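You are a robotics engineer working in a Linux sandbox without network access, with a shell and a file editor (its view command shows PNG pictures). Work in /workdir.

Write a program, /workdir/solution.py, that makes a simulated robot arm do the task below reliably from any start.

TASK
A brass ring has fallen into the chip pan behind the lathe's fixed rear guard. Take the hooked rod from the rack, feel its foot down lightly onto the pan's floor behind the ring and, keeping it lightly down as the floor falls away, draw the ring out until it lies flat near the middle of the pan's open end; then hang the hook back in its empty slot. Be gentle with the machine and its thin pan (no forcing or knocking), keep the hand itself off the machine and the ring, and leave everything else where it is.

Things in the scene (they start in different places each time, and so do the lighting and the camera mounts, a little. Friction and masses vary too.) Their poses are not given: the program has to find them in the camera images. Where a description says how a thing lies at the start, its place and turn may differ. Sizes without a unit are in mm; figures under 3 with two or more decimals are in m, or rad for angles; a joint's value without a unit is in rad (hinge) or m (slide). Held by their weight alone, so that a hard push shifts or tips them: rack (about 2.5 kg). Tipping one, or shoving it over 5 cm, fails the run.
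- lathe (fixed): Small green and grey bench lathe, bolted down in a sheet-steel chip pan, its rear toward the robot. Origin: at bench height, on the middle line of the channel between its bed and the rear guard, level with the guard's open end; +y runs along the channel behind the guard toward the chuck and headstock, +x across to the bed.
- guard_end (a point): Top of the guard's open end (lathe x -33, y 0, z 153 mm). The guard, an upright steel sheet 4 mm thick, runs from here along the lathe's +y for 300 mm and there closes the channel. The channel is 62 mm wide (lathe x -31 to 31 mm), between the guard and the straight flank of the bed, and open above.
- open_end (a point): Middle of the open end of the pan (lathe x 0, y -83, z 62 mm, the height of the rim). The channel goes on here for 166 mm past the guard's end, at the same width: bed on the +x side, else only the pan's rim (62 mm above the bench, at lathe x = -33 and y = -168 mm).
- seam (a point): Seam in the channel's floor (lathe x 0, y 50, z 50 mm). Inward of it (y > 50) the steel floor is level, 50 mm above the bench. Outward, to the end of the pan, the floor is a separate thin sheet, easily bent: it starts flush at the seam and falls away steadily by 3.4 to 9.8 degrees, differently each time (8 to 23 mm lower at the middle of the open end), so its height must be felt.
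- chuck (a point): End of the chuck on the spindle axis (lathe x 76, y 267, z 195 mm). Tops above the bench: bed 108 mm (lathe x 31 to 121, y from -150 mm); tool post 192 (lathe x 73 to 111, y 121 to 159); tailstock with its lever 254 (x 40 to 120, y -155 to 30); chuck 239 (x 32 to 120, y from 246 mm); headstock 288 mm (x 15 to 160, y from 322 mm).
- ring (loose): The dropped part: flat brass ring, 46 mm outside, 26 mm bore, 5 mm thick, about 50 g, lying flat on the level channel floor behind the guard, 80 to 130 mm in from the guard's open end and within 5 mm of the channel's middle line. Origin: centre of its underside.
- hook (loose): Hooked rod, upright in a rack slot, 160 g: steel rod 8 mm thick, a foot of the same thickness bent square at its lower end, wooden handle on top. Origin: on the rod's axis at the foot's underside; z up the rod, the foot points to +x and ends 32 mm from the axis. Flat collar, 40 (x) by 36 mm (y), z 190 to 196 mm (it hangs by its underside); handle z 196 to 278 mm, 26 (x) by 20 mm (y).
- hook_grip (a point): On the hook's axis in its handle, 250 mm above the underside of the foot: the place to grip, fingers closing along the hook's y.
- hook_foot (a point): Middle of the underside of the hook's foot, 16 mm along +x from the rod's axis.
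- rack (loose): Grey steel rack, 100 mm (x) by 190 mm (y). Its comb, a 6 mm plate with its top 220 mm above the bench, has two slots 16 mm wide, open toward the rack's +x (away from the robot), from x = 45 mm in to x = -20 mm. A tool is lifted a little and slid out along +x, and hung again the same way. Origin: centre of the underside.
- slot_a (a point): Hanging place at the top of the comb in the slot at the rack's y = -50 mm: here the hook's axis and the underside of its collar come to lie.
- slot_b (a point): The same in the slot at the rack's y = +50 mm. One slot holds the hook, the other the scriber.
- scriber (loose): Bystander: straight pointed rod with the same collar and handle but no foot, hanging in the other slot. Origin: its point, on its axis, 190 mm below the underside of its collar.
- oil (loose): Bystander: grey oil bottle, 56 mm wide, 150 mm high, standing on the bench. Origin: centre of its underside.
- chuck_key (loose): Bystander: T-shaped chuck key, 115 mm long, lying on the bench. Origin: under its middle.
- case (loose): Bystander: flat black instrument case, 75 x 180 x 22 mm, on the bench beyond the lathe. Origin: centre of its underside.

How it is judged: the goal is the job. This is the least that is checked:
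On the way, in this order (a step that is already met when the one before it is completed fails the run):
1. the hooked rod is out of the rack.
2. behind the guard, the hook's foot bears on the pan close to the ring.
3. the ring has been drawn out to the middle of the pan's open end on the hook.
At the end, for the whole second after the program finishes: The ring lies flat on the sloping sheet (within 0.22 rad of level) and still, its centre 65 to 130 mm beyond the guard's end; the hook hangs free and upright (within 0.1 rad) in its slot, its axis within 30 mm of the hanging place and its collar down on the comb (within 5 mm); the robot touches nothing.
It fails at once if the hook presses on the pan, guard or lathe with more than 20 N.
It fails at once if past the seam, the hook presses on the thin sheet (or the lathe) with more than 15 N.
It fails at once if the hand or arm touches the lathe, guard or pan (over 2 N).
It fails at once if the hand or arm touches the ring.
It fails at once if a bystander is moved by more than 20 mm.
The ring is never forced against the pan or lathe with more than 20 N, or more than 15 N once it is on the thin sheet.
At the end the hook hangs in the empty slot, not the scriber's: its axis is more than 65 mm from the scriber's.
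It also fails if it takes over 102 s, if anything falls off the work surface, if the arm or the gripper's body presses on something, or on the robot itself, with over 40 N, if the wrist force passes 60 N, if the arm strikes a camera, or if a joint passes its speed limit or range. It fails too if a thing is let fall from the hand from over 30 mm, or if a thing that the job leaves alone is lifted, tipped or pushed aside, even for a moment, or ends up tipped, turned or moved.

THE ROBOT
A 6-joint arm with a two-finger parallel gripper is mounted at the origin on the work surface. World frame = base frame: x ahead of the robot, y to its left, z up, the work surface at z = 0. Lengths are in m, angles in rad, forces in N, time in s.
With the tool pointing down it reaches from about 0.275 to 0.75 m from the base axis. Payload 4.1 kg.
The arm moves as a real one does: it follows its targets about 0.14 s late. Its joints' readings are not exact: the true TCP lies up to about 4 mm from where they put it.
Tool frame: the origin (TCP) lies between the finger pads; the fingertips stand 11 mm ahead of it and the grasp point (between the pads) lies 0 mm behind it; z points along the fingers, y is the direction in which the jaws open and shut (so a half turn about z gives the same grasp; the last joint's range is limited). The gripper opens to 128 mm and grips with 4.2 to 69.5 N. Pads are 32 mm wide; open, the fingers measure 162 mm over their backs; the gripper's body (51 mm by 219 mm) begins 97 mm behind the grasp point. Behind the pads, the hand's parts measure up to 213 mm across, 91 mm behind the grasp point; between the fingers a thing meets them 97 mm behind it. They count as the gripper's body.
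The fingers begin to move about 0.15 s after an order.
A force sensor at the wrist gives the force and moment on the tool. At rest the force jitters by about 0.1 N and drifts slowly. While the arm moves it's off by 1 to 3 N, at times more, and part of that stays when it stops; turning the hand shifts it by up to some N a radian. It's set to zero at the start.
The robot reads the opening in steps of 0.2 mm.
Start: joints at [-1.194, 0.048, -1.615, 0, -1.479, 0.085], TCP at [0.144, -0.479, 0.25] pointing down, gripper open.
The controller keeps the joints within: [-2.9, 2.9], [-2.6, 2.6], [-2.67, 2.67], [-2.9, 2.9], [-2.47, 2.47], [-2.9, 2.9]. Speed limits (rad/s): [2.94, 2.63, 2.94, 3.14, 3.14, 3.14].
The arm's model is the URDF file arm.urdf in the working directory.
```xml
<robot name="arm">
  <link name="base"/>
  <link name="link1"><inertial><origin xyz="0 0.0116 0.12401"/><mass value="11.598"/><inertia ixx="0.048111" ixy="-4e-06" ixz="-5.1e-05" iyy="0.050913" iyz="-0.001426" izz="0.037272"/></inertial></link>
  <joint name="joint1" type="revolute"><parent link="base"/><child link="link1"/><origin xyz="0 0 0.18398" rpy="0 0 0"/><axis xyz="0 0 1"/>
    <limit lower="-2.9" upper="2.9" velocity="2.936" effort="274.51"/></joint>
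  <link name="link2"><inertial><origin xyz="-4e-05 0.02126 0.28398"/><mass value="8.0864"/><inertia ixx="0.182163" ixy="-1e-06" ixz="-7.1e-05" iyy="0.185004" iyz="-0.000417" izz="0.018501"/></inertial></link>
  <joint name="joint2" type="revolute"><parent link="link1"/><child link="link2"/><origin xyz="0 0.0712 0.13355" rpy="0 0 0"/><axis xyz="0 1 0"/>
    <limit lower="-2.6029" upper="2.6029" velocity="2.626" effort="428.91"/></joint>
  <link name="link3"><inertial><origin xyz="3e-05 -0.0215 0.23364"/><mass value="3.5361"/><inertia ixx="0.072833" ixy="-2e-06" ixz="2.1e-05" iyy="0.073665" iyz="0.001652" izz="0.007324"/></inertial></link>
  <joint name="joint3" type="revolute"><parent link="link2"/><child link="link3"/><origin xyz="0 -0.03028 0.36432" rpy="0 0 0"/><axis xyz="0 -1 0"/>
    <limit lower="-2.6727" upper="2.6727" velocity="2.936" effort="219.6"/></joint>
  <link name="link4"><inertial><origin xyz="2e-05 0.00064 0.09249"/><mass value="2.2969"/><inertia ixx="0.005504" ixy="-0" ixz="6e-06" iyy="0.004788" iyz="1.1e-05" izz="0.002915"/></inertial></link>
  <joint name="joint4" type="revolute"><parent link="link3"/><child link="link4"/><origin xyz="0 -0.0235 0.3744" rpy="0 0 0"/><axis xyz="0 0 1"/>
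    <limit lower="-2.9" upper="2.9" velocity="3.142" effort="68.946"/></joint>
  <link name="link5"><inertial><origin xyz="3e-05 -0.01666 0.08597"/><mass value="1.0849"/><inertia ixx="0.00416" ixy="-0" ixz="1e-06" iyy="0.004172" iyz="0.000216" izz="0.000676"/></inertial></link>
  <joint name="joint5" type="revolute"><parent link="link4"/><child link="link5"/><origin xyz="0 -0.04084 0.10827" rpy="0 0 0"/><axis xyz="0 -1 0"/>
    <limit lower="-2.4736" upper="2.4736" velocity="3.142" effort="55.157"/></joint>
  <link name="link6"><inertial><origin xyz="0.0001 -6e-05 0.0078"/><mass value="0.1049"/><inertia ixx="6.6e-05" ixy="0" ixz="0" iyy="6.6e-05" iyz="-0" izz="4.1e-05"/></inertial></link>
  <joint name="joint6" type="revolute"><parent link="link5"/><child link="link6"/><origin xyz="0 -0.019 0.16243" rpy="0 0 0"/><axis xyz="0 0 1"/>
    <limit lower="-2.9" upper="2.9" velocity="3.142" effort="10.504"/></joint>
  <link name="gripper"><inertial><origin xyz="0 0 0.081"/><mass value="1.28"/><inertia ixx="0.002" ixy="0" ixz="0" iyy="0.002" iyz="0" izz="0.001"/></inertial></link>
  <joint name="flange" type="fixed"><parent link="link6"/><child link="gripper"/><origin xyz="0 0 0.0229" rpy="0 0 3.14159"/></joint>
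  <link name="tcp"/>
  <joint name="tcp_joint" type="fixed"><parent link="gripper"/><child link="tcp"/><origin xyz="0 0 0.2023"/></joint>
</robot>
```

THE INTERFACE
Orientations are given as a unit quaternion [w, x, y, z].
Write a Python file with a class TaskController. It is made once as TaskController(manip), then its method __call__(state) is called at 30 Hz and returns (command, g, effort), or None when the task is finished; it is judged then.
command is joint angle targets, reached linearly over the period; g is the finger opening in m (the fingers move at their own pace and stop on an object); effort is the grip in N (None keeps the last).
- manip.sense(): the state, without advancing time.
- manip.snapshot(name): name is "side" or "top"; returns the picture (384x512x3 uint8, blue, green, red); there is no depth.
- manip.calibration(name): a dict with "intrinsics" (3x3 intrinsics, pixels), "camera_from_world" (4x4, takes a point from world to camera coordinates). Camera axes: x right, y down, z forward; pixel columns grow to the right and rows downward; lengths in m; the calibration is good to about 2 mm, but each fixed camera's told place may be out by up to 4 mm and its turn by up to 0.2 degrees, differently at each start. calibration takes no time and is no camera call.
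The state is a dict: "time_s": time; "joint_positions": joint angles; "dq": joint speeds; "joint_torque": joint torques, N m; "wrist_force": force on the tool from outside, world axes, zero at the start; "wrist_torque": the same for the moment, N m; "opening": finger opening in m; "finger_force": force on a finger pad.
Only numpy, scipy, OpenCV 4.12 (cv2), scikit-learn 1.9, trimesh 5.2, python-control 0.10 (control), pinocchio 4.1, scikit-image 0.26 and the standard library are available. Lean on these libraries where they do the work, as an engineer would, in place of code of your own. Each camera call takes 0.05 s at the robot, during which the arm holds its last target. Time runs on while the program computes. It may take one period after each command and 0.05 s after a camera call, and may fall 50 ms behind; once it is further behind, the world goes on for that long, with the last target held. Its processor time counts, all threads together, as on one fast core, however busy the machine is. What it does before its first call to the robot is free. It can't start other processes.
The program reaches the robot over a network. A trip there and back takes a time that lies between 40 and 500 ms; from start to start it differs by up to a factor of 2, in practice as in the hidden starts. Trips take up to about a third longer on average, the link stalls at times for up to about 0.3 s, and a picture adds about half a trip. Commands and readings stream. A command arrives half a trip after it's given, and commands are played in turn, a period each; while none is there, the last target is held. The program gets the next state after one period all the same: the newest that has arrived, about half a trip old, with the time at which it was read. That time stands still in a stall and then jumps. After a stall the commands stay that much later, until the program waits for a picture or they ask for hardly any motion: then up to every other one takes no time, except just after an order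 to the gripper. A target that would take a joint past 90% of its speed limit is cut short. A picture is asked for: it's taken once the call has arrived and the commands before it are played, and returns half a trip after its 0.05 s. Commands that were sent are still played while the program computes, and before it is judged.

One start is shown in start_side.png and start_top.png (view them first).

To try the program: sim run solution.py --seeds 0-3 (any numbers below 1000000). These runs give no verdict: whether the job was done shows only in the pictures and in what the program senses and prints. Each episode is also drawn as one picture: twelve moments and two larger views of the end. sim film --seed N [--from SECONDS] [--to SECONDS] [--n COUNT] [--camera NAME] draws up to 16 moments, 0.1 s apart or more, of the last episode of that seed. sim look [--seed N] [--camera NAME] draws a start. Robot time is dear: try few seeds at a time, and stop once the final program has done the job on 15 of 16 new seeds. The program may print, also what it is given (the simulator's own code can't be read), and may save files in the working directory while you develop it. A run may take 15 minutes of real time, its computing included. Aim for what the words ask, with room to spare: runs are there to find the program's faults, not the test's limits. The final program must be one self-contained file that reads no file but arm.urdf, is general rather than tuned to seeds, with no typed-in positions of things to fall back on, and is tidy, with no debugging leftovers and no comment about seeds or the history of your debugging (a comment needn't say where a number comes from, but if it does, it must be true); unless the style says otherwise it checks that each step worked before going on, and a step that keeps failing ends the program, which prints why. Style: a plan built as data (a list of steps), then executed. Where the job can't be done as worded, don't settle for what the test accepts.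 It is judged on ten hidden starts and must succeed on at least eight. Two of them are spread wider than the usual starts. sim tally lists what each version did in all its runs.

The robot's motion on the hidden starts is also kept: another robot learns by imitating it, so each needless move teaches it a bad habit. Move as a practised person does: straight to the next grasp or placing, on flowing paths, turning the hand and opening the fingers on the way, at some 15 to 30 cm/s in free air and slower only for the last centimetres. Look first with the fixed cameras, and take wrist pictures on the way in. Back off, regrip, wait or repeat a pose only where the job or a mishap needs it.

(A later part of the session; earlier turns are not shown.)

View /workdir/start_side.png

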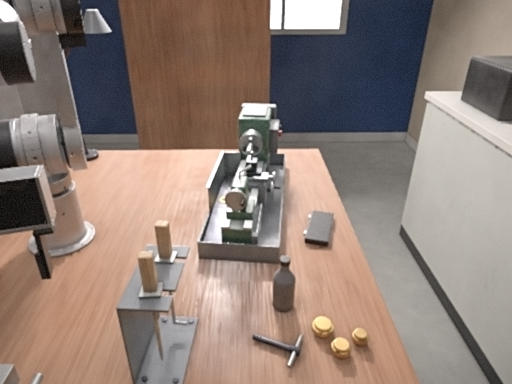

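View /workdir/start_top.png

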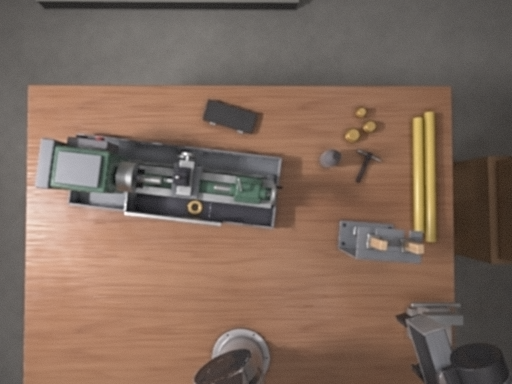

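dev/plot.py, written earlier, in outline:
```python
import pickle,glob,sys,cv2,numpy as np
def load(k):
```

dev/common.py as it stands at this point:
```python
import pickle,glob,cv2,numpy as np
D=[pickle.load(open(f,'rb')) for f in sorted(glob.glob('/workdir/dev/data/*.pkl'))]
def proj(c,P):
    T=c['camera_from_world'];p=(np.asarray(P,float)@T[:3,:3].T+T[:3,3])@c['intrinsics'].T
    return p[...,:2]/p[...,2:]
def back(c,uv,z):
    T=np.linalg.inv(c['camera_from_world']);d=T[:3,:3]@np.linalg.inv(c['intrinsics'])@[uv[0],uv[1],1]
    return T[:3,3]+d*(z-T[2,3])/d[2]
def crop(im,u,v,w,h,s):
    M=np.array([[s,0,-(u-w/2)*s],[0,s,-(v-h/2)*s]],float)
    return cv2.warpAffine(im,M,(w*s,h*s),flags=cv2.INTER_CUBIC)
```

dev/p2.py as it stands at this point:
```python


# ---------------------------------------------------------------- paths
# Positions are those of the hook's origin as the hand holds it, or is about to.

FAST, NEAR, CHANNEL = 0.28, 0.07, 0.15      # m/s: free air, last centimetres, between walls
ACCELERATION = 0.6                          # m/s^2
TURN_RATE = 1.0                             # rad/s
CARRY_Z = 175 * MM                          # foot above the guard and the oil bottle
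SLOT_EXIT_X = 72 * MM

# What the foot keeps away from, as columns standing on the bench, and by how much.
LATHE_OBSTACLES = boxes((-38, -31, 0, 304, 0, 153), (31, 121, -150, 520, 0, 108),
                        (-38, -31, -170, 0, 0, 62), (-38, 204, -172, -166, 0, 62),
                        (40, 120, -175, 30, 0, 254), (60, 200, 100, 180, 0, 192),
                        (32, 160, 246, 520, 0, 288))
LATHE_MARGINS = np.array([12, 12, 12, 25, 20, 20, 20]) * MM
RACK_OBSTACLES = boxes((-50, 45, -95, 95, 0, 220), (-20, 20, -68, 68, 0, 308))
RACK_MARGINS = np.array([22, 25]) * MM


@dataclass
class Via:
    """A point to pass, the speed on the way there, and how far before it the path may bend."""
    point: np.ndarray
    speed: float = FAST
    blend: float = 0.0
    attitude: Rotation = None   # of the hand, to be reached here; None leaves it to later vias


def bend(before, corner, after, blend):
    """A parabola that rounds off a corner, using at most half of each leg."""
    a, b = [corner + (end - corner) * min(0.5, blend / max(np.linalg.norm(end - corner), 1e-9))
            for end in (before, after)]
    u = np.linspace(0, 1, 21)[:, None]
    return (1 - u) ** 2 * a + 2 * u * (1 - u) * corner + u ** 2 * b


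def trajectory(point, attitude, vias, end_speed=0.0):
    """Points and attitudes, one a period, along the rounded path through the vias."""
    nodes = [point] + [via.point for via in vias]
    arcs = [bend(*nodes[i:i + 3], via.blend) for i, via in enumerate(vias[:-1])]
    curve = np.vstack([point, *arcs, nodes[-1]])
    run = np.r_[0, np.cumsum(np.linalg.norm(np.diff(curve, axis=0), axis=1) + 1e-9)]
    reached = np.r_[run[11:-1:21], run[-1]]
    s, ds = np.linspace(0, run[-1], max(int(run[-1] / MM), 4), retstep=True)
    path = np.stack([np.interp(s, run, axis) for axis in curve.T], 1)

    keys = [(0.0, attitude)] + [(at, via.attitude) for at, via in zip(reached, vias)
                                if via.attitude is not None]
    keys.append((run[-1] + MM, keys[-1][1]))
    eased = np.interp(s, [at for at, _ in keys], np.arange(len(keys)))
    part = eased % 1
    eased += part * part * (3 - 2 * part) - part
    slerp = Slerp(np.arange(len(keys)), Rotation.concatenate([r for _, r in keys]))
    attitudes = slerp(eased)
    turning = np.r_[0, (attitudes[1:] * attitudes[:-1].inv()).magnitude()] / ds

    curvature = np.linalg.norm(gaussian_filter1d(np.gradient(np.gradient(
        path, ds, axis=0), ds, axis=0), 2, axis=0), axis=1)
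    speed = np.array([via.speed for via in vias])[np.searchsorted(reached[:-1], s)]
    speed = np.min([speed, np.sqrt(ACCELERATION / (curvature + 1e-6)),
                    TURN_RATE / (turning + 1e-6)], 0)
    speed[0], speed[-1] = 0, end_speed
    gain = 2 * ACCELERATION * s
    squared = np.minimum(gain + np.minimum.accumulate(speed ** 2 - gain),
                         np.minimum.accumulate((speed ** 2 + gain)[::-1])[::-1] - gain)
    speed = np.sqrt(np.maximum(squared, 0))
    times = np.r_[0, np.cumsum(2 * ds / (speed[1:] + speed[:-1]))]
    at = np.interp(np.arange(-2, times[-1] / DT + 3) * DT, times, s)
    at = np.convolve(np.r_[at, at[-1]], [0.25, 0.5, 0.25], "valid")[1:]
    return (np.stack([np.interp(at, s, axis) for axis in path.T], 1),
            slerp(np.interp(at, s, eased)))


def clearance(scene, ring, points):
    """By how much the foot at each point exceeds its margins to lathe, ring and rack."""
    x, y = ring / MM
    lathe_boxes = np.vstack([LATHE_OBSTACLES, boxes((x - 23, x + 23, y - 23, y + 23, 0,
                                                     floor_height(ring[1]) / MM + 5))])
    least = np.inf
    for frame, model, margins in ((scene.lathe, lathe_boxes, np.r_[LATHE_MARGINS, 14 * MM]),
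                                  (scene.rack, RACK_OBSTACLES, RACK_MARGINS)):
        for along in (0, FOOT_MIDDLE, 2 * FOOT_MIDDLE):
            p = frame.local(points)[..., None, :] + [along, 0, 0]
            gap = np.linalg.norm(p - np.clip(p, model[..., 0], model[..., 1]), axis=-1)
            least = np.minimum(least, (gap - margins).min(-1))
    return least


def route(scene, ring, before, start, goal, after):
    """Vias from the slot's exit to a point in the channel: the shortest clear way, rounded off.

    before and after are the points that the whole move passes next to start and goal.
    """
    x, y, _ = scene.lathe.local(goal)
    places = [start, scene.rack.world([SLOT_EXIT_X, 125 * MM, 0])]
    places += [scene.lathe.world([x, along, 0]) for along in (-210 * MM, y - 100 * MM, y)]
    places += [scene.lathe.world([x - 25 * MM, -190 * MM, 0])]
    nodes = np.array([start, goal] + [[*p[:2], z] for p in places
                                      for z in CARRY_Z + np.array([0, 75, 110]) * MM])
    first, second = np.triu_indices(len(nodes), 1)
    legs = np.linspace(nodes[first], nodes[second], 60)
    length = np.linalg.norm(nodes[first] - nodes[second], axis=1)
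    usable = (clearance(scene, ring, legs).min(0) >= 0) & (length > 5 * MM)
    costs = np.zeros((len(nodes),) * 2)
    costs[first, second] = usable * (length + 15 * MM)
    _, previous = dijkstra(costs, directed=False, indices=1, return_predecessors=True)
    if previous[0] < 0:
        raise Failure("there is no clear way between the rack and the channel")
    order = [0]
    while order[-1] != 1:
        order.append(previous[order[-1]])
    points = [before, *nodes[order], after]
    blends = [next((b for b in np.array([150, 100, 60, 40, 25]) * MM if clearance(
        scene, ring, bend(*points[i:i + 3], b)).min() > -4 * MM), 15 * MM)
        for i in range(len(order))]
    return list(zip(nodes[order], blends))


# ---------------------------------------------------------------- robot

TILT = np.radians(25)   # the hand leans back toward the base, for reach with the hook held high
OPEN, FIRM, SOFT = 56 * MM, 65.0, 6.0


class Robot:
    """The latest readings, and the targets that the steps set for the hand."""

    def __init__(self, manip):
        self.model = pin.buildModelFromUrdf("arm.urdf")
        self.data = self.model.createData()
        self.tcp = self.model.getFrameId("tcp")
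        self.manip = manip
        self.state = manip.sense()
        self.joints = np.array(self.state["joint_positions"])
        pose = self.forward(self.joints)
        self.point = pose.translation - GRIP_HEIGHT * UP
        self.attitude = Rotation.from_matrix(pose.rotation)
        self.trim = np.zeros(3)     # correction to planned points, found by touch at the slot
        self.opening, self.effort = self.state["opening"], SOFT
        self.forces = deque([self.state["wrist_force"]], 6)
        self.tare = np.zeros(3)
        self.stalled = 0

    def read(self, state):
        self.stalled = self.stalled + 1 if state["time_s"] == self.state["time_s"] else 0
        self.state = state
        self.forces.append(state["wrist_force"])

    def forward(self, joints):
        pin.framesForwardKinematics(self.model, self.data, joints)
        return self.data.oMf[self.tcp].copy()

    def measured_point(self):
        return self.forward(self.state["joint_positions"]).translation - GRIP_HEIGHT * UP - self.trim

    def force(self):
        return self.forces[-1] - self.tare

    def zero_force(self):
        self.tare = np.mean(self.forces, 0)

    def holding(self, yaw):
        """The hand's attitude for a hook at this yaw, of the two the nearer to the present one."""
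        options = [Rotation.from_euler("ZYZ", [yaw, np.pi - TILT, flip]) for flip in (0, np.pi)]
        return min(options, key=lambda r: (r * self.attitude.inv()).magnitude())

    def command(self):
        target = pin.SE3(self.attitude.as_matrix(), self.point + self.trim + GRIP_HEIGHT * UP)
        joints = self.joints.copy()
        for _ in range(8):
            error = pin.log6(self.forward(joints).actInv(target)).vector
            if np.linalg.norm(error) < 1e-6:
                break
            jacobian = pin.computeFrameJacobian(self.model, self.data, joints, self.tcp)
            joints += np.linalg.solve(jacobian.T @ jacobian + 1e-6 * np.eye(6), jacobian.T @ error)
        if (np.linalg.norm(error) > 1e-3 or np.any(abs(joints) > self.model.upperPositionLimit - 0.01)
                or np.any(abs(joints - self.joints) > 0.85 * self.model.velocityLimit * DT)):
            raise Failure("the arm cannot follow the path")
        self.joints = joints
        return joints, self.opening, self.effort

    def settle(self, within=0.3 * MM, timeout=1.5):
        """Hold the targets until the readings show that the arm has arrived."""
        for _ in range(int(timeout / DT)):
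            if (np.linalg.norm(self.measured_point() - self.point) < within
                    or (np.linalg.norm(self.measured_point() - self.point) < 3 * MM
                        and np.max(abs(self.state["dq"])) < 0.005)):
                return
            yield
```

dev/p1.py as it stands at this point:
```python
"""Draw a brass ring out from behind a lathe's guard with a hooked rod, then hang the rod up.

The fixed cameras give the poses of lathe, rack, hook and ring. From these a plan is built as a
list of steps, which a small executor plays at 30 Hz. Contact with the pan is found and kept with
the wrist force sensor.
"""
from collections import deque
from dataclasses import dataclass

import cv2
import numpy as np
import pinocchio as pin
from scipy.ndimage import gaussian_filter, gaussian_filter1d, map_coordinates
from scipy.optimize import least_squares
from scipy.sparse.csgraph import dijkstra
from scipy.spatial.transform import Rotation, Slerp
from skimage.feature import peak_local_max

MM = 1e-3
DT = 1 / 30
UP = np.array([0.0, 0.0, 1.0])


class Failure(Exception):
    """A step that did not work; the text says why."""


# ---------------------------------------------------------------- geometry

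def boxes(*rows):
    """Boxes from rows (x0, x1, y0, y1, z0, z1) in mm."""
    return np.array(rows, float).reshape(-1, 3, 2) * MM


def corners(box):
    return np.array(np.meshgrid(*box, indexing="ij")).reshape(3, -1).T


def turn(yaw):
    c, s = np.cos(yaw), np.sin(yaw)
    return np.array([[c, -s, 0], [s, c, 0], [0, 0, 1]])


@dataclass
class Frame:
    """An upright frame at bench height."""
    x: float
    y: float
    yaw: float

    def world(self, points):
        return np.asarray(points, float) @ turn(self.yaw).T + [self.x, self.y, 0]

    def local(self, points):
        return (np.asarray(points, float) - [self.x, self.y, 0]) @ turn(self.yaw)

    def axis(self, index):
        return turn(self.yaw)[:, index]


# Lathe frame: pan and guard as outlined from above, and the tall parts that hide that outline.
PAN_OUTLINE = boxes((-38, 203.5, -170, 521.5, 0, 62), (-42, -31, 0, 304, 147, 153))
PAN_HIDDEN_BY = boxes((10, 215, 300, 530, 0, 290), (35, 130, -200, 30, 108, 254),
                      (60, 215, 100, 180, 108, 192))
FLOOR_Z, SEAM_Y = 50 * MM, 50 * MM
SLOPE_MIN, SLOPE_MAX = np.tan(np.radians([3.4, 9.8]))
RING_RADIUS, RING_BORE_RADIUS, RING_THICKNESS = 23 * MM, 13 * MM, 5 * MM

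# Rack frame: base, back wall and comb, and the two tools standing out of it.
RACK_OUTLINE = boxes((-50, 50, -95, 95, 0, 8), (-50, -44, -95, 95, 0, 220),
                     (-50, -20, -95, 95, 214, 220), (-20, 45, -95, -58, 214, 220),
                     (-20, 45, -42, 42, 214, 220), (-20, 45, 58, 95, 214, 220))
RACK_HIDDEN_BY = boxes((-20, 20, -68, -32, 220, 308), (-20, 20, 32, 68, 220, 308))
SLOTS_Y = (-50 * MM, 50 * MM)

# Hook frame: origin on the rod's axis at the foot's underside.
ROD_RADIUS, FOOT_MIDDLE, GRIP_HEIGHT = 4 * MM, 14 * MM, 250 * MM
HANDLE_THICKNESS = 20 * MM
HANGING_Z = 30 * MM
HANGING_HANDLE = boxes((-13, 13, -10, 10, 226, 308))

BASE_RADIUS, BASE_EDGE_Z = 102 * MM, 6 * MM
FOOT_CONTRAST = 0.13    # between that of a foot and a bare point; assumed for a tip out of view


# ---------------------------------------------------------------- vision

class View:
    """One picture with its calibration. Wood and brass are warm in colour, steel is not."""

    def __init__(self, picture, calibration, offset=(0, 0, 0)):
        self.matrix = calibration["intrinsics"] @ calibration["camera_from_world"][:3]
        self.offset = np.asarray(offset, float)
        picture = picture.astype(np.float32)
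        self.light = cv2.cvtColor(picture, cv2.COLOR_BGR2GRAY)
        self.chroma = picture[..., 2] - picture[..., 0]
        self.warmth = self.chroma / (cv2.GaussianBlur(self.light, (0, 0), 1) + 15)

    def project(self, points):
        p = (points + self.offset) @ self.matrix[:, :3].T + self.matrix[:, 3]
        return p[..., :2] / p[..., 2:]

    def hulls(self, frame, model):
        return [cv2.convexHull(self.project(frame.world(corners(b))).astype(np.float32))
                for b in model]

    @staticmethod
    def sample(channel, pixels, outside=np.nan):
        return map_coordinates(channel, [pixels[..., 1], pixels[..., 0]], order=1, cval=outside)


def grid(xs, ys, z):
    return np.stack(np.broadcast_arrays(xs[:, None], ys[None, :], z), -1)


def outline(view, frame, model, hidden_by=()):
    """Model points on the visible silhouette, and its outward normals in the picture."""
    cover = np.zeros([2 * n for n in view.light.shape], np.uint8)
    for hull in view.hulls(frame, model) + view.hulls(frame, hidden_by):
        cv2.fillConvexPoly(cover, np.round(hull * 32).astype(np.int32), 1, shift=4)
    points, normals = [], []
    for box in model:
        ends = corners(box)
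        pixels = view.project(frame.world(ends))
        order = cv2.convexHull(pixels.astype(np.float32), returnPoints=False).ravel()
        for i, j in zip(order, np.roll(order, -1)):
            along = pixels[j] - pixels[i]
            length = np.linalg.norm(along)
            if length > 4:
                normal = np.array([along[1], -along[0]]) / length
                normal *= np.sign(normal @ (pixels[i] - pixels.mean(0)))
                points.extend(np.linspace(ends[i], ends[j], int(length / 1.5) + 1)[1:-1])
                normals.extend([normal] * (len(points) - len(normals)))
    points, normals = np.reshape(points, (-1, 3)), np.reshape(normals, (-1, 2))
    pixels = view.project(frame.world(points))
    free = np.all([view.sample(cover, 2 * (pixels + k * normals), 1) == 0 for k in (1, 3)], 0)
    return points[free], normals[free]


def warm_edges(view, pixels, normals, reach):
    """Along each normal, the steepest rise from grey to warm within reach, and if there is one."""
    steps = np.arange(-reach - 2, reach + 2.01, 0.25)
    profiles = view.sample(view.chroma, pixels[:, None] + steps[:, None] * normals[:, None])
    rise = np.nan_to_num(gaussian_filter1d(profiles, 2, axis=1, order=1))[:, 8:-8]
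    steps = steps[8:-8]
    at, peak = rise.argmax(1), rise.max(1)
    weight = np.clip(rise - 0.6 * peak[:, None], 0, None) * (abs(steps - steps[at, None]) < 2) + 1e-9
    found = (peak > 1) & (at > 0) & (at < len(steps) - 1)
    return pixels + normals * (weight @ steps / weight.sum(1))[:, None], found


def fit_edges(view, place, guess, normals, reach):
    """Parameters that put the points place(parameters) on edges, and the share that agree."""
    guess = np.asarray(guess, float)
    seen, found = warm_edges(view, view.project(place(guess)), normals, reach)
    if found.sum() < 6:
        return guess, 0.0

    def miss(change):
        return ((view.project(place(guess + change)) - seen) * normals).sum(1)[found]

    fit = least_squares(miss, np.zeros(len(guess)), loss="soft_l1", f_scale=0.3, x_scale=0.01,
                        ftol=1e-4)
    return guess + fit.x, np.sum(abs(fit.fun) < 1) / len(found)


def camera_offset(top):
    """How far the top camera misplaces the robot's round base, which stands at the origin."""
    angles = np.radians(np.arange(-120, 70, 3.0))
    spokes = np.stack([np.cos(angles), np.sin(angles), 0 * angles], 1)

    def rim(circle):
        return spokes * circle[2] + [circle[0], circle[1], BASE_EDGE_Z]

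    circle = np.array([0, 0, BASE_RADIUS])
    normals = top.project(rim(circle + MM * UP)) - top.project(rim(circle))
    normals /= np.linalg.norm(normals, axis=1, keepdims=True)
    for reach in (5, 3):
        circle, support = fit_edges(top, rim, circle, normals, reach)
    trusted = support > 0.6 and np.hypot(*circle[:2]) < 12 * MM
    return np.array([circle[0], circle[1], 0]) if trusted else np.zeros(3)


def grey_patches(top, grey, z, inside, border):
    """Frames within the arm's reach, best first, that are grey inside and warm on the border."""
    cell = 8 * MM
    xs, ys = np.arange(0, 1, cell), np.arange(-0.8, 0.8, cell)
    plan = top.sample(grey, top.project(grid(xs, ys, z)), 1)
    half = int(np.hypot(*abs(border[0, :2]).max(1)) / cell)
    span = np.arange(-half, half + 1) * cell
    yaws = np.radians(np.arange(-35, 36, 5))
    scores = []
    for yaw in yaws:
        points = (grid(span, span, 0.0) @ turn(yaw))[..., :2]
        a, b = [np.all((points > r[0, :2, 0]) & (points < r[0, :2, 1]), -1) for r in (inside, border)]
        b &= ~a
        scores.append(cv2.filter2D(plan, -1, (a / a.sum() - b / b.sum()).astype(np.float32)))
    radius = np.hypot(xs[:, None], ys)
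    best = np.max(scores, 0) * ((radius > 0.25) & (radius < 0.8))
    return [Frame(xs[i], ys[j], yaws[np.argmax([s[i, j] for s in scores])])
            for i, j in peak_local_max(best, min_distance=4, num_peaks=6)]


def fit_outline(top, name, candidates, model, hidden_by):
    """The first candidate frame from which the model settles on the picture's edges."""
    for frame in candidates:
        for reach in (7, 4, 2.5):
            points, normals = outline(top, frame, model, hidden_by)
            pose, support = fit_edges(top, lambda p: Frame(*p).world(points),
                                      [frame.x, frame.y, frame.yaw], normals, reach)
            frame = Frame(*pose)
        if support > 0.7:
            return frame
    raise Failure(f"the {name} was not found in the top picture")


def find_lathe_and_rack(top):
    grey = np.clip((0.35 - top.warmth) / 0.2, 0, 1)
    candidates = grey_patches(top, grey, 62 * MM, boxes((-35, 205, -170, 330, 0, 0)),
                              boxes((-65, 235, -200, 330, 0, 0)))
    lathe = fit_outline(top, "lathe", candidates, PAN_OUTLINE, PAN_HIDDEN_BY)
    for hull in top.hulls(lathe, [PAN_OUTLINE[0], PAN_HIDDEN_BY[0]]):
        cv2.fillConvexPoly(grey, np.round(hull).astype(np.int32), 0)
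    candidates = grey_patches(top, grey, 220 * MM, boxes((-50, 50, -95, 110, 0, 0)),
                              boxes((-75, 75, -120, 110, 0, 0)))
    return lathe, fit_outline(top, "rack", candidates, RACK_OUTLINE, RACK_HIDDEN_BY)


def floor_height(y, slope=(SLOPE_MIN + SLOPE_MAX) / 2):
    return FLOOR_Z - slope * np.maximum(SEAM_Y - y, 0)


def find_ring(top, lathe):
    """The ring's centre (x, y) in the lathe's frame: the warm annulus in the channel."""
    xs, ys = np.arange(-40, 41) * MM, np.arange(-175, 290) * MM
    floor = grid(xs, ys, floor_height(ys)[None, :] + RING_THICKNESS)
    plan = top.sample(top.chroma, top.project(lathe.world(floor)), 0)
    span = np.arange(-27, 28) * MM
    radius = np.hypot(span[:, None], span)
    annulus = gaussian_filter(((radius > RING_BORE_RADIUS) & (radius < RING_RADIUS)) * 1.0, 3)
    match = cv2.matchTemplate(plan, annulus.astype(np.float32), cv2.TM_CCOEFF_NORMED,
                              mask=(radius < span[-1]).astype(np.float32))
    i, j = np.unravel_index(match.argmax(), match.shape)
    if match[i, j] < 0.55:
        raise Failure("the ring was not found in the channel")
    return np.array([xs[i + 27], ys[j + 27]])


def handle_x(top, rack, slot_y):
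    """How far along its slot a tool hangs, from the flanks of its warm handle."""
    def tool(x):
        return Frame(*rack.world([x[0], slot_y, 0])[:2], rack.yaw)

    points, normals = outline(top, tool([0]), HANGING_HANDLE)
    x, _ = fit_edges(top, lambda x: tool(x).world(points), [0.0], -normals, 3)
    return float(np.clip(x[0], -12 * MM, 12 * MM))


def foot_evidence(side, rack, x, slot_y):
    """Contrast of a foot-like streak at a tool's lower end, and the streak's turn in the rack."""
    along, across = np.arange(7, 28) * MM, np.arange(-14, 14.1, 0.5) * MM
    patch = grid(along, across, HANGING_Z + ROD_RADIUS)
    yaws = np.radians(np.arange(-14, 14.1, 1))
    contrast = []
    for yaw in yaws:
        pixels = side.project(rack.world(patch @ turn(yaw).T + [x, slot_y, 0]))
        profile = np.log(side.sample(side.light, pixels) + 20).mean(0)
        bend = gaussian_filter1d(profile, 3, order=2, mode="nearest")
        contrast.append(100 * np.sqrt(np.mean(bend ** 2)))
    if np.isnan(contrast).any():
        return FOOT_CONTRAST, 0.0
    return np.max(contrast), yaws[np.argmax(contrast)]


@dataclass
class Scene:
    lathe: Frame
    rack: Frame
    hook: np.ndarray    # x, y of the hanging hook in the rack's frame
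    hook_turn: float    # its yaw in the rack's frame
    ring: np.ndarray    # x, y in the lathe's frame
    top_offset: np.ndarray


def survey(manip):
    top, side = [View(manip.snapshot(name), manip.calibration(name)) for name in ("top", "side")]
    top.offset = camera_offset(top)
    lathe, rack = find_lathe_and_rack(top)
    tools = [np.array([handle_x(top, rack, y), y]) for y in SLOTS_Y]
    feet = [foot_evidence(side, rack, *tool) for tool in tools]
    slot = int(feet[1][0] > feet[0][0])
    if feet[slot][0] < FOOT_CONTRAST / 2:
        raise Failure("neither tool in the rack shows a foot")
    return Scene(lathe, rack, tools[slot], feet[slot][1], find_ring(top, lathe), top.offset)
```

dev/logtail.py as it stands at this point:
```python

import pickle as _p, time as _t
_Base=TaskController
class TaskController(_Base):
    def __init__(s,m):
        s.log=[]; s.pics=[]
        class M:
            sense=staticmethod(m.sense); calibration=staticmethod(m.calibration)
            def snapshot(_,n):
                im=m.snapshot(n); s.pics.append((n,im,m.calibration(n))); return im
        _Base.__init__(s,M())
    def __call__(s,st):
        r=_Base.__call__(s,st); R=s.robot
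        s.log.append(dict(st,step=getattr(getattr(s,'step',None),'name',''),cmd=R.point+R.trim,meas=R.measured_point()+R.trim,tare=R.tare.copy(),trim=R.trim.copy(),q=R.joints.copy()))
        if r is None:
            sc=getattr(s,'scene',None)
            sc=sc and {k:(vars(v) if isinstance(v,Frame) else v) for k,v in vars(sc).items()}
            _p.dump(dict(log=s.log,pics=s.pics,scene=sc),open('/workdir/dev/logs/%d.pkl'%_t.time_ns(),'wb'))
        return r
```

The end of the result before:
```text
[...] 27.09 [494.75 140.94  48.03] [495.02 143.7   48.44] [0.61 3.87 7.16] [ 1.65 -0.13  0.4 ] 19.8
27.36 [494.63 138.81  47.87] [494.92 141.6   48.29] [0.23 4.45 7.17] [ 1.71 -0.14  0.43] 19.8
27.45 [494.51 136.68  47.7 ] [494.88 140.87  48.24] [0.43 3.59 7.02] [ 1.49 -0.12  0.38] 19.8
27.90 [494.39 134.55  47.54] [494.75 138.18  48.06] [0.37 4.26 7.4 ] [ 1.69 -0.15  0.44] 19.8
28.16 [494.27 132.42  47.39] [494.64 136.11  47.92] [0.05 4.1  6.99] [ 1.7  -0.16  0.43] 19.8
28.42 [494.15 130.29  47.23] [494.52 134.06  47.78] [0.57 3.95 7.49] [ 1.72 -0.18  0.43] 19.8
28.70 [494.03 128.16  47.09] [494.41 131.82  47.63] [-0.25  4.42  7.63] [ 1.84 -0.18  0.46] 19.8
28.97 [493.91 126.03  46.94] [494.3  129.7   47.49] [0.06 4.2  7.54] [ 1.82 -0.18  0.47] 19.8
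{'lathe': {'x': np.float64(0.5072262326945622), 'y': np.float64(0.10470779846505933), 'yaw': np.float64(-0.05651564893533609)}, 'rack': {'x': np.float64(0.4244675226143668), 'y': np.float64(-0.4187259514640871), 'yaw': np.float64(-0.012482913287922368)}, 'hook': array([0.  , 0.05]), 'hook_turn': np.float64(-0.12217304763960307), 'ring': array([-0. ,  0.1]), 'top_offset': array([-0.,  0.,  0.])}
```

```bash
cd /workdir/dev; cat > id.py <<'E'
from plot import *
import pinocchio as pin
d=load(int(sys.argv[1]));t=d['time_s'];a,b=float(sys.argv[2]),float(sys.argv[3]);m=(t>a)&(t<b)
mod=pin.buildModelFromUrdf('/workdir/arm.urdf');dat=mod.createData()
g=np.array([pin.computeGeneralizedGravity(mod,dat,q).copy() for q in d['joint_positions']])
J=np.array([pin.computeFrameJacobian(mod,dat,q,mod.getFrameId('tcp'),pin.LOCAL_WORLD_ALIGNED) for q in d['joint_positions']])
F=d['wrist_force']-d['tare'];ext=np.einsum('nij,ni->nj',J[:,:3],F)+np.einsum('nij,ni->nj',J[:,3:],np.cross([0,0,-.25],F))
e=(np.roll(d['q'],int(sys.argv[4]),0)-d['joint_positions'])*1e3
P=lambda ys,ti,**k:panel(t[m],np.array(ys)[:,m],ti,d['step'][m],**k)
s=[1,2,4]
cv2.imwrite('/tmp/a.png',np.vstack([P(F.T,'F'),P((d['joint_torque']-g).T[s],'tau-g 2,3,5'),P((d['joint_torque']-g+ext).T[s],'tau-g+ext'),P(e.T[s],'err mrad',lim=(-3,3)),P(d['dq'].T[s],'dq',lim=(-.03,.03))]))
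E
python id.py -1 12.5 32 9
```

View /tmp/a.png

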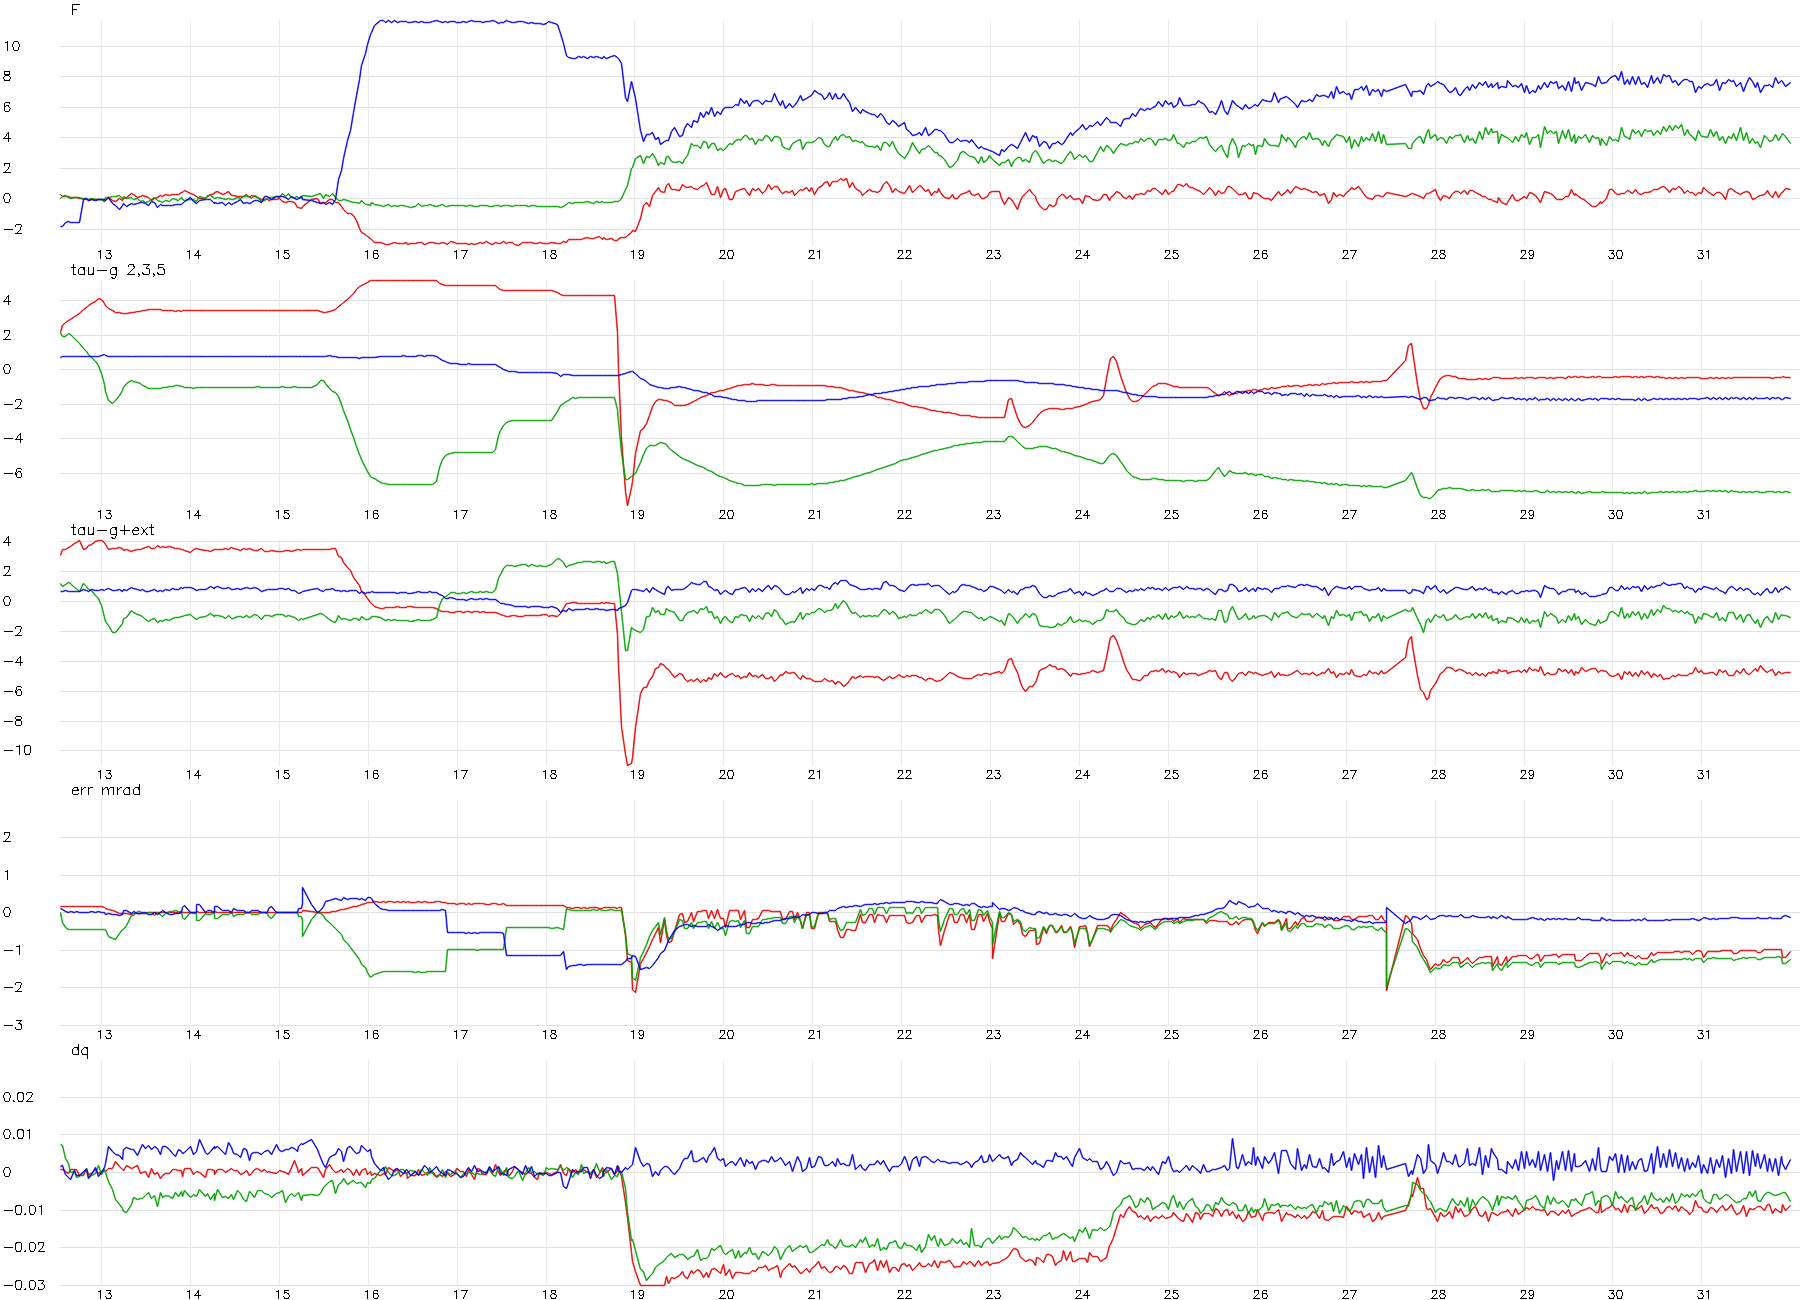

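```bash
cd /workdir/dev; python - <<'E'
s=open('p2.py').read()
a=s.index("# ---------------------------------------------------------------- robot")
s=s[:a]+'''# ---------------------------------------------------------------- robot

TILT = np.radians(25)       # the hand leans back toward the base, for reach with the hook held high
WRIST_ABOVE_GRIP = 0.2023 * np.cos(TILT)
OPEN = 52 * MM
SOFT, FIRM = 6.0, 65.0      # N of grip


class Robot:
    """The latest readings, and the targets that the steps set for the hand."""

    def __init__(self, manip):
        self.model = pin.buildModelFromUrdf("arm.urdf")
        self.data = self.model.createData()
        self.tcp = self.model.getFrameId("tcp")
        self.manip = manip
        self.trim = np.zeros(3)     # correction to planned points, found by touch at the slot
        self.tare = np.zeros(6)
        self.wrenches = deque(maxlen=16)
        self.read(manip.sense())
        self.joints = np.array(self.state["joint_positions"])
        self.point = self.measured.copy()
        self.attitude = Rotation.from_matrix(self.forward(self.joints).rotation)
        self.opening, self.effort = self.state["opening"], SOFT

    def read(self, state):
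        self.state = state
        self.wrenches.append(np.r_[state["wrist_force"], state["wrist_torque"]])
        tcp = self.forward(np.asarray(state["joint_positions"])).translation
        self.measured = tcp - GRIP_HEIGHT * UP - self.trim

    def forward(self, joints):
        pin.framesForwardKinematics(self.model, self.data, joints)
        return self.data.oMf[self.tcp].copy()

    def wrench(self, samples=2):
        return np.mean(list(self.wrenches)[-samples:], 0) - self.tare

    def force(self, samples=2):
        return self.wrench(samples)[:3]

    def side_force(self, rack, height):
        """Force along the rack's y acting at this height, from the moment, which is the quieter."""
        lever = self.measured[2] + GRIP_HEIGHT + WRIST_ABOVE_GRIP - height
        return self.wrench()[3:] @ rack.axis(0) / lever

    def zero(self, samples=5, skip=0):
        """Take the mean of recent readings, leaving out the newest skip of them, as no load."""
        self.tare = np.mean(list(self.wrenches)[::-1][skip:skip + samples], 0)

    def command(self):
        target = pin.SE3(self.attitude.as_matrix(), self.point + self.trim + GRIP_HEIGHT * UP)
        joints = self.joints.copy()
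        for _ in range(8):
            error = pin.log6(self.forward(joints).actInv(target)).vector
            if np.linalg.norm(error) < 1e-6:
                break
            jacobian = pin.computeFrameJacobian(self.model, self.data, joints, self.tcp)
            joints += np.linalg.solve(jacobian.T @ jacobian + 1e-6 * np.eye(6), jacobian.T @ error)
        if (np.linalg.norm(error) > 1e-3
                or np.any(abs(joints) > self.model.upperPositionLimit - 0.01)
                or np.any(abs(joints - self.joints) > 0.85 * self.model.velocityLimit * DT)):
            raise Failure("the arm cannot follow the path")
        self.joints = joints
        return joints, self.opening, self.effort
'''
s=s.replace("FAST, NEAR, CHANNEL = 0.28, 0.07, 0.15      # m/s: free air, last centimetres, between walls",
"FAST, CHANNEL, NEAR = 0.28, 0.16, 0.06      # m/s: free air, between walls, last centimetres")
s=s.replace("def trajectory(point, attitude, vias, end_speed=0.0):","def trajectory(point, attitude, vias):").replace("speed[0], speed[-1] = 0, end_speed","speed[[0, -1]] = 0")
s=s.replace("""    at = np.interp(np.arange(-2, times[-1] / DT + 3) * DT, times, s)
    at = np.convolve(np.r_[at, at[-1]], [0.25, 0.5, 0.25], "valid")[1:]
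""","""    at = np.interp(np.arange(0, times[-1] / DT + 3) * DT, times, s)
    at = np.convolve(at, [0.25, 0.5, 0.25], "valid")
""")
open('p2.py','w').write(s)
s=open('p1.py').read()
s=s.replace("HANGING_Z = 30 * MM\n","HANGING_Z = 30 * MM     # of the hook's origin in the rack\n")
s=s.replace("SLOTS_Y = (-50 * MM, 50 * MM)\n","SLOTS_Y, SLOT_MOUTH_X, COMB_Z = (-50 * MM, 50 * MM), 45 * MM, 217 * MM\n")
open('p1.py','w').write(s)
E
cat > p3.py <<'E'


# ---------------------------------------------------------------- steps
# A step's run() is a generator: it sets the robot's targets and yields once a period.

def wait_for(condition, seconds, complaint):
    for _ in range(int(seconds / DT)):
        if condition():
            return
        yield
    raise Failure(complaint)


@dataclass
class Move:
    """Follow a rounded path; stop at an obstacle. In the rack's slot, give way to its sides."""
    name: str
    vias: list
    opening: float = None
    slot_of: Frame = None

    BUMP = 8.0      # N
    GRAZE = 1.0     # N

    def run(self, robot):
        if self.opening is not None:
            robot.opening = self.opening
        points, attitudes = trajectory(robot.point, robot.attitude, self.vias)
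        limit = self.BUMP + np.linalg.norm(robot.force())
        shifts = deque()
        for i, point in enumerate(points):
            robot.point, robot.attitude = point, attitudes[i]
            if shifts:
                robot.trim = robot.trim + shifts.popleft()
            elif self.slot_of:
                shifts.extend(self.give_way(robot, self.slot_of))
            yield
            if np.linalg.norm(robot.force(3)) > limit:
                robot.point = robot.measured
                raise Failure("something is in the way")
            if robot.effort == FIRM and robot.state["opening"] < HANDLE_THICKNESS / 2:
                raise Failure("the hook has left the hand")

    def give_way(self, robot, rack):
        """Shifts, one a period, 3 mm away from a touched side, then none until that shows."""
        x, y, z = rack.local(robot.measured)
        inside = x < SLOT_MOUTH_X + ROD_RADIUS and abs(y) < 60 * MM and z > HANGING_Z + 4 * MM
        push = robot.side_force(rack, COMB_Z)
        if not inside or abs(push) < self.GRAZE:
            return []
        return [np.sign(push) * 0.5 * MM * rack.axis(1)] * 6 + [np.zeros(3)] * 12


@dataclass
class Grip:
    """Close softly on the handle, centre the hand on where it hung, then squeeze."""
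    name: str
    rack: Frame

    CLOSING = 0.045     # m/s
    TOUCH = 0.25        # N

    def run(self, robot):
        offset = None
        for _ in range(int(3 / DT)):
            robot.opening = max(robot.opening - self.CLOSING * DT, 0)
            yield
            opening = robot.state["opening"]
            push = robot.side_force(self.rack, HANGING_Z + GRIP_HEIGHT)
            if opening > HANDLE_THICKNESS + 19 * MM:
                robot.zero(3)
            elif offset is None and abs(push) > self.TOUCH:
                offset = np.sign(push) * max(opening - HANDLE_THICKNESS - MM, 0) / 2
            if robot.state["finger_force"] > SOFT / 2 and robot.opening < HANDLE_THICKNESS - 5 * MM:
                break
        robot.opening = 0.0
        print('offset',offset,robot.state['opening'])
        if offset:
            periods = int(abs(offset) / (0.4 * MM)) + 1
            for _ in range(periods):
                robot.trim = robot.trim + offset / periods * self.rack.axis(1)
                yield
        robot.effort = FIRM
        yield from wait_for(lambda: robot.state["finger_force"] > FIRM / 2, 1.5,
                            "the fingers found nothing to hold")
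        if abs(robot.state["opening"] - HANDLE_THICKNESS) > 3 * MM:
            raise Failure("the fingers do not lie flat on the handle")


@dataclass
class Touch:
    """Creep down until the hook bears on something, which must be above the height lowest."""
    name: str
    lowest: float

    CREEP = 0.002       # m/s
    LEAD = 1.2 * MM     # the target stays this near the readings, which bounds the force
    CONTACT = 1.2       # N

    def run(self, robot):
        calm = 0        # periods since the arm slowed down; until then the force is unsteady
        for _ in range(int(20 / DT)):
            lag = robot.measured[2] - robot.point[2]
            if lag < self.LEAD or calm == 0:
                robot.point = robot.point - self.CREEP * DT * UP
            yield
            calm += calm > 0 or lag < 1.5 * self.LEAD
            if 0 < calm <= 8:
                robot.zero(min(calm, 5))
            elif calm > 8 and robot.force()[2] < self.CONTACT / 3:
                robot.zero(min(calm - 6, 10), skip=5)
            if robot.force()[2] > (self.CONTACT if calm > 8 else 5.0):
                return
            if robot.point[2] < self.lowest:
                break
        raise Failure("the hook met nothing to rest on")


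@dataclass
class Draw:
    """Slide the foot along the lathe's -y to end_y, keeping it lightly on the floor.

    The floor is stiff, so the measured height of the foot traces it. The target is that height,
    carried forward by the slope of the last few millimetres, less a nudge for the force's error.
    """
    name: str
    lathe: Frame
    end_y: float

    PRESS = 4.0                 # N
    NUDGE = 0.07 * MM           # per N
    SPEED, CRAWL = 0.028, 0.007
    RAMP = 0.04                 # m/s^2
    TOO_HARD = 11.0             # N

    def run(self, robot):
        x, y, _ = self.lathe.local(robot.point)
        start_y, speed, trail = y, 0.0, []
        for _ in range(int(40 / DT)):
            _, seen_y, seen_z = self.lathe.local(robot.measured)
            force = robot.force()
            if max(abs(force)) > self.TOO_HARD:
                raise Failure("the hook meets too much resistance")
            if seen_y < self.end_y + 1.5 * MM:
                return
            trail.append((seen_y, seen_z))

            to_seam = max(y - SEAM_Y - 5 * MM, 0)
            slope_known = seen_y < min(SEAM_Y, start_y) - 8 * MM
            wanted = min(self.SPEED, np.sqrt(2 * self.RAMP * (y - self.end_y)),
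                         np.inf if slope_known else np.sqrt(self.CRAWL ** 2 + 2 * self.RAMP * to_seam))
            if abs(force[2] - self.PRESS) > 3 or y < seen_y - 20 * MM:
                wanted = min(wanted, self.CRAWL)
            speed += np.clip(wanted - speed, -2 * self.RAMP * DT, self.RAMP * DT)
            y = max(y - speed * DT, self.end_y)

            z = seen_z - self.slope(trail, seen_y) * (seen_y - y) + self.NUDGE * (force[2] - self.PRESS)
            robot.point = self.lathe.world([x, y, z])
            yield
        raise Failure("the hook does not get along the channel")

    @staticmethod
    def slope(trail, y):
        """The floor's fall per unit of travel at y, fitted over a stretch that grows past the seam."""
        stretch = np.clip((SEAM_Y - y) / 2, 2.5 * MM, 15 * MM)
        recent = np.array([p for p in trail if p[0] < y + stretch])
        if y > SEAM_Y + 8 * MM or np.ptp(recent[:, 0]) < MM:
            return 0.0
        return np.clip(np.polyfit(*recent.T, 1)[0], 0, 1.1 * SLOPE_MAX)


@dataclass
class CheckRing:
    """Look from above whether the ring lies near the middle of the open end."""
    name: str
    scene: Scene

    def run(self, robot):
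        manip, scene = robot.manip, self.scene
        top = View(manip.snapshot("top"), manip.calibration("top"), scene.top_offset)
        scene.ring = find_ring(top, scene.lathe)
        yield
        robot.zero(1)
        print('ring',scene.ring*1e3)
        if abs(scene.ring[1] - RING_GOAL_Y) > 18 * MM:
            raise Failure(f"the ring lies at y = {scene.ring[1] / MM:.0f} mm in the channel")


@dataclass
class Release:
    name: str

    def run(self, robot):
        robot.point = robot.point + 0.3 * MM * UP
        robot.opening, robot.effort = OPEN, SOFT
        yield from wait_for(lambda: robot.state["opening"] > HANDLE_THICKNESS + 8 * MM, 2,
                            "the fingers do not open")


# ---------------------------------------------------------------- plan

RING_GOAL_Y = -88 * MM
FOOT_GAP = 13 * MM      # between foot and ring where the foot is set down
ATTEMPTS = 3


class Planner:
    """Builds the lists of steps for each stage of the job from the scene."""

    def __init__(self, scene, robot):
        self.scene = scene
        lathe, rack = scene.lathe, scene.rack
        self.at_rack = min((Rotation.from_euler("ZYZ", [rack.yaw, np.pi - TILT, flip])
                            for flip in (0, np.pi)),
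                           key=lambda r: (r * robot.attitude.inv()).magnitude())
        self.at_lathe = Rotation.from_euler("z", lathe.yaw - rack.yaw) * self.at_rack
        x, y = scene.hook
        self.hanging = rack.world([x, y, HANGING_Z])
        self.before = rack.world([x - 90 * MM, y, HANGING_Z + 35 * MM])
        # The hook rises as it slides out, so that its foot passes over what stands before the rack.
        self.lifted = self.hanging + 20 * MM * UP
        self.high = rack.world([25 * MM, y, CARRY_Z - 20 * MM])
        self.exit = rack.world([SLOT_EXIT_X, y, CARRY_Z])

    def whole_job(self):
        return self.take() + self.fetch(from_slot=True) + self.hang()

    def take(self):
        return [Move("reach for the hook", [Via(self.before, FAST, 50 * MM, self.at_rack),
                                            Via(self.hanging, CHANNEL)], opening=OPEN),
                Grip("grip the hook", self.scene.rack)]

    def fetch(self, from_slot):
        scene, lathe = self.scene, self.scene.lathe
        reach = RING_RADIUS + ROD_RADIUS
        x, y = scene.ring[0] / 2 - FOOT_MIDDLE, scene.ring[1] + reach + FOOT_GAP
        hover = lathe.world([x, y, floor_height(y, SLOPE_MIN) + 6 * MM])
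        over = hover + 35 * MM * UP
        (_, exit_blend), *way, _ = route(scene, scene.ring, self.high, self.exit, over, hover)
        vias = [Via(self.lifted, CHANNEL, 15 * MM), Via(self.high, CHANNEL, 50 * MM),
                Via(self.exit, CHANNEL, exit_blend, self.at_rack)] if from_slot else []
        vias += [Via(point, FAST, blend) for point, blend in way]
        if way:
            vias[-1].attitude = self.at_lathe
        vias += [Via(over, CHANNEL, 20 * MM, self.at_lathe), Via(hover, NEAR)]
        end_y = RING_GOAL_Y + reach
        return [Move("carry the hook behind the ring", vias, slot_of=scene.rack),
                Touch("feel for the floor", floor_height(y, SLOPE_MAX) - 8 * MM),
                Draw("draw the ring out", lathe, end_y),
                *self.bring_back(lathe.world([x, end_y + 4 * MM, FLOOR_Z + 20 * MM]),
                                 np.array([0, RING_GOAL_Y]))]

    def bring_back(self, clear, ring):
        """From the floor up to the point clear, on to the slot's exit, and a look at the ring."""
        _, *way, (_, blend) = route(self.scene, ring, self.high, self.exit, clear, clear - 20 * MM * UP)
        vias = [Via(clear, CHANNEL, min(blend, 20 * MM), self.at_lathe)]
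        vias += [Via(point, FAST, blend) for point, blend in reversed(way)]
        return [Move("carry the hook to the rack", vias + [Via(self.exit, FAST, 0, self.at_rack)]),
                CheckRing("check the ring", self.scene)]

    def hang(self):
        return [Move("slide the hook into its slot",
                     [Via(self.high, NEAR, 25 * MM), Via(self.lifted, CHANNEL, 15 * MM),
                      Via(self.hanging + 3 * MM * UP, NEAR)], slot_of=self.scene.rack),
                Touch("set the collar on the comb", HANGING_Z - 8 * MM),
                Release("let go"),
                Move("withdraw the hand", [Via((self.hanging + self.before) / 2 + 25 * MM * UP, CHANNEL)])]


class TaskController:
    def __init__(self, manip):
        self.robot = Robot(manip)
        self.execution = self.execute()

    def execute(self):
        self.scene = survey(self.robot.manip)
        for self.step in Planner(self.scene, self.robot).whole_job():
            yield from self.step.run(self.robot)

    def __call__(self, state):
        self.robot.read(state)
        try:
            next(self.execution)
            return self.robot.command()
        except StopIteration:
            return None
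        except Failure as failure:
            print(failure)
            return None
E
sed -i 's/R.measured_point()/R.measured/; s/tare=R.tare.copy()/tare=R.tare[:3].copy(),mtare=R.tare[3:].copy()/' logtail.py
cat > walls.py <<'E'

@dataclass
class Walls:
    name:str
    rack:Frame
    def run(s,R):
        for _ in range(12): yield
        R.zero(); p0=R.point.copy(); o=[]
        for sg in (1,-1):
            while R.side_force(s.rack,COMB_Z)*sg>-0.8:
                R.point=R.point+sg*.005*DT*s.rack.axis(1); yield
            o.append((R.measured-p0)@s.rack.axis(1)*1e3)
        print('walls',o,'centre',np.mean(o),'open',R.state['opening'])
        for p in np.linspace(R.point,p0,8): R.point=p; yield
Planner.whole_job=lambda s: s.take()+[Move('l',[Via(s.hanging+UP*.008,NEAR)]),Walls('w',s.scene.rack)]
E
python -c "
from common import *
print([round(d['t1'],4) for d in D])"
cat p1.py p2.py p3.py walls.py logtail.py > try.py; cd ..; sim run dev/try.py --seeds 2-5
```

```text
[0.3583, 0.425, 0.4917, 0.55, 0.35, 0.5167, 0.4167, 0.4833, 0.4167, 0.3917, 0.325, 0.4417, 0.3667, 0.3833, 0.3083, 0.4583, 0.3833, 0.3917, 0.4583, 0.5167]
seed 2: ran (10.36 s, 0.23 s of it while the program computed)
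  peaks (forces smoothed over 0.04 s; joint_speed as a share of its limit): {'wrist_N': 6.44, 'joint_speed': 0.24}
  printed:
    offset 0.002325000000000001 0.02014
    walls [np.float64(4.427054001990866), np.float64(-3.919736726363571)] centre 0.2536586378136476 open 0.01976
seed 3: ran (10.51 s, 0.21 s of it while the program computed)
  peaks (forces smoothed over 0.04 s; joint_speed as a share of its limit): {'wrist_N': 7.09, 'joint_speed': 0.29}
  printed:
    offset 0.0034649999999999998 0.02147
    walls [np.float64(3.6052432053157797), np.float64(-4.6874008542074)] centre -0.5410788244458102 open 0.01976
seed 4: ran (10.62 s, 0.18 s of it while the program computed)
  peaks (forces smoothed over 0.04 s; joint_speed as a share of its limit): {'wrist_N': 6.75, 'joint_speed': 0.27}
  printed:
    offset 0.0027050000000000012 0.019950000000000002
    walls [np.float64(4.529476992305989), np.float64(-3.856017114901978)] centre 0.3367299387020055 open 0.01976
seed 5: ran (10.82 s, 0.22 s of it while the program computed)
  peaks (forces smoothed over 0.04 s; joint_speed as a share of its limit): {'wrist_N': 6.84, 'joint_speed': 0.32}
  printed:
    offset 0.0025150000000000003 0.02033
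    walls [np.float64(4.7094005657956926), np.float64(-3.6596381888149323)] centre 0.5248811884903801 open 0.01976
seed 2 drawn, picture: /workdir/pics/film_25_2.png
seed 3 drawn, picture: /workdir/pics/film_25_3.png
seed 4 drawn, picture: /workdir/pics/film_25_4.png
seed 5 drawn, picture: /workdir/pics/film_25_5.png
4 run
```

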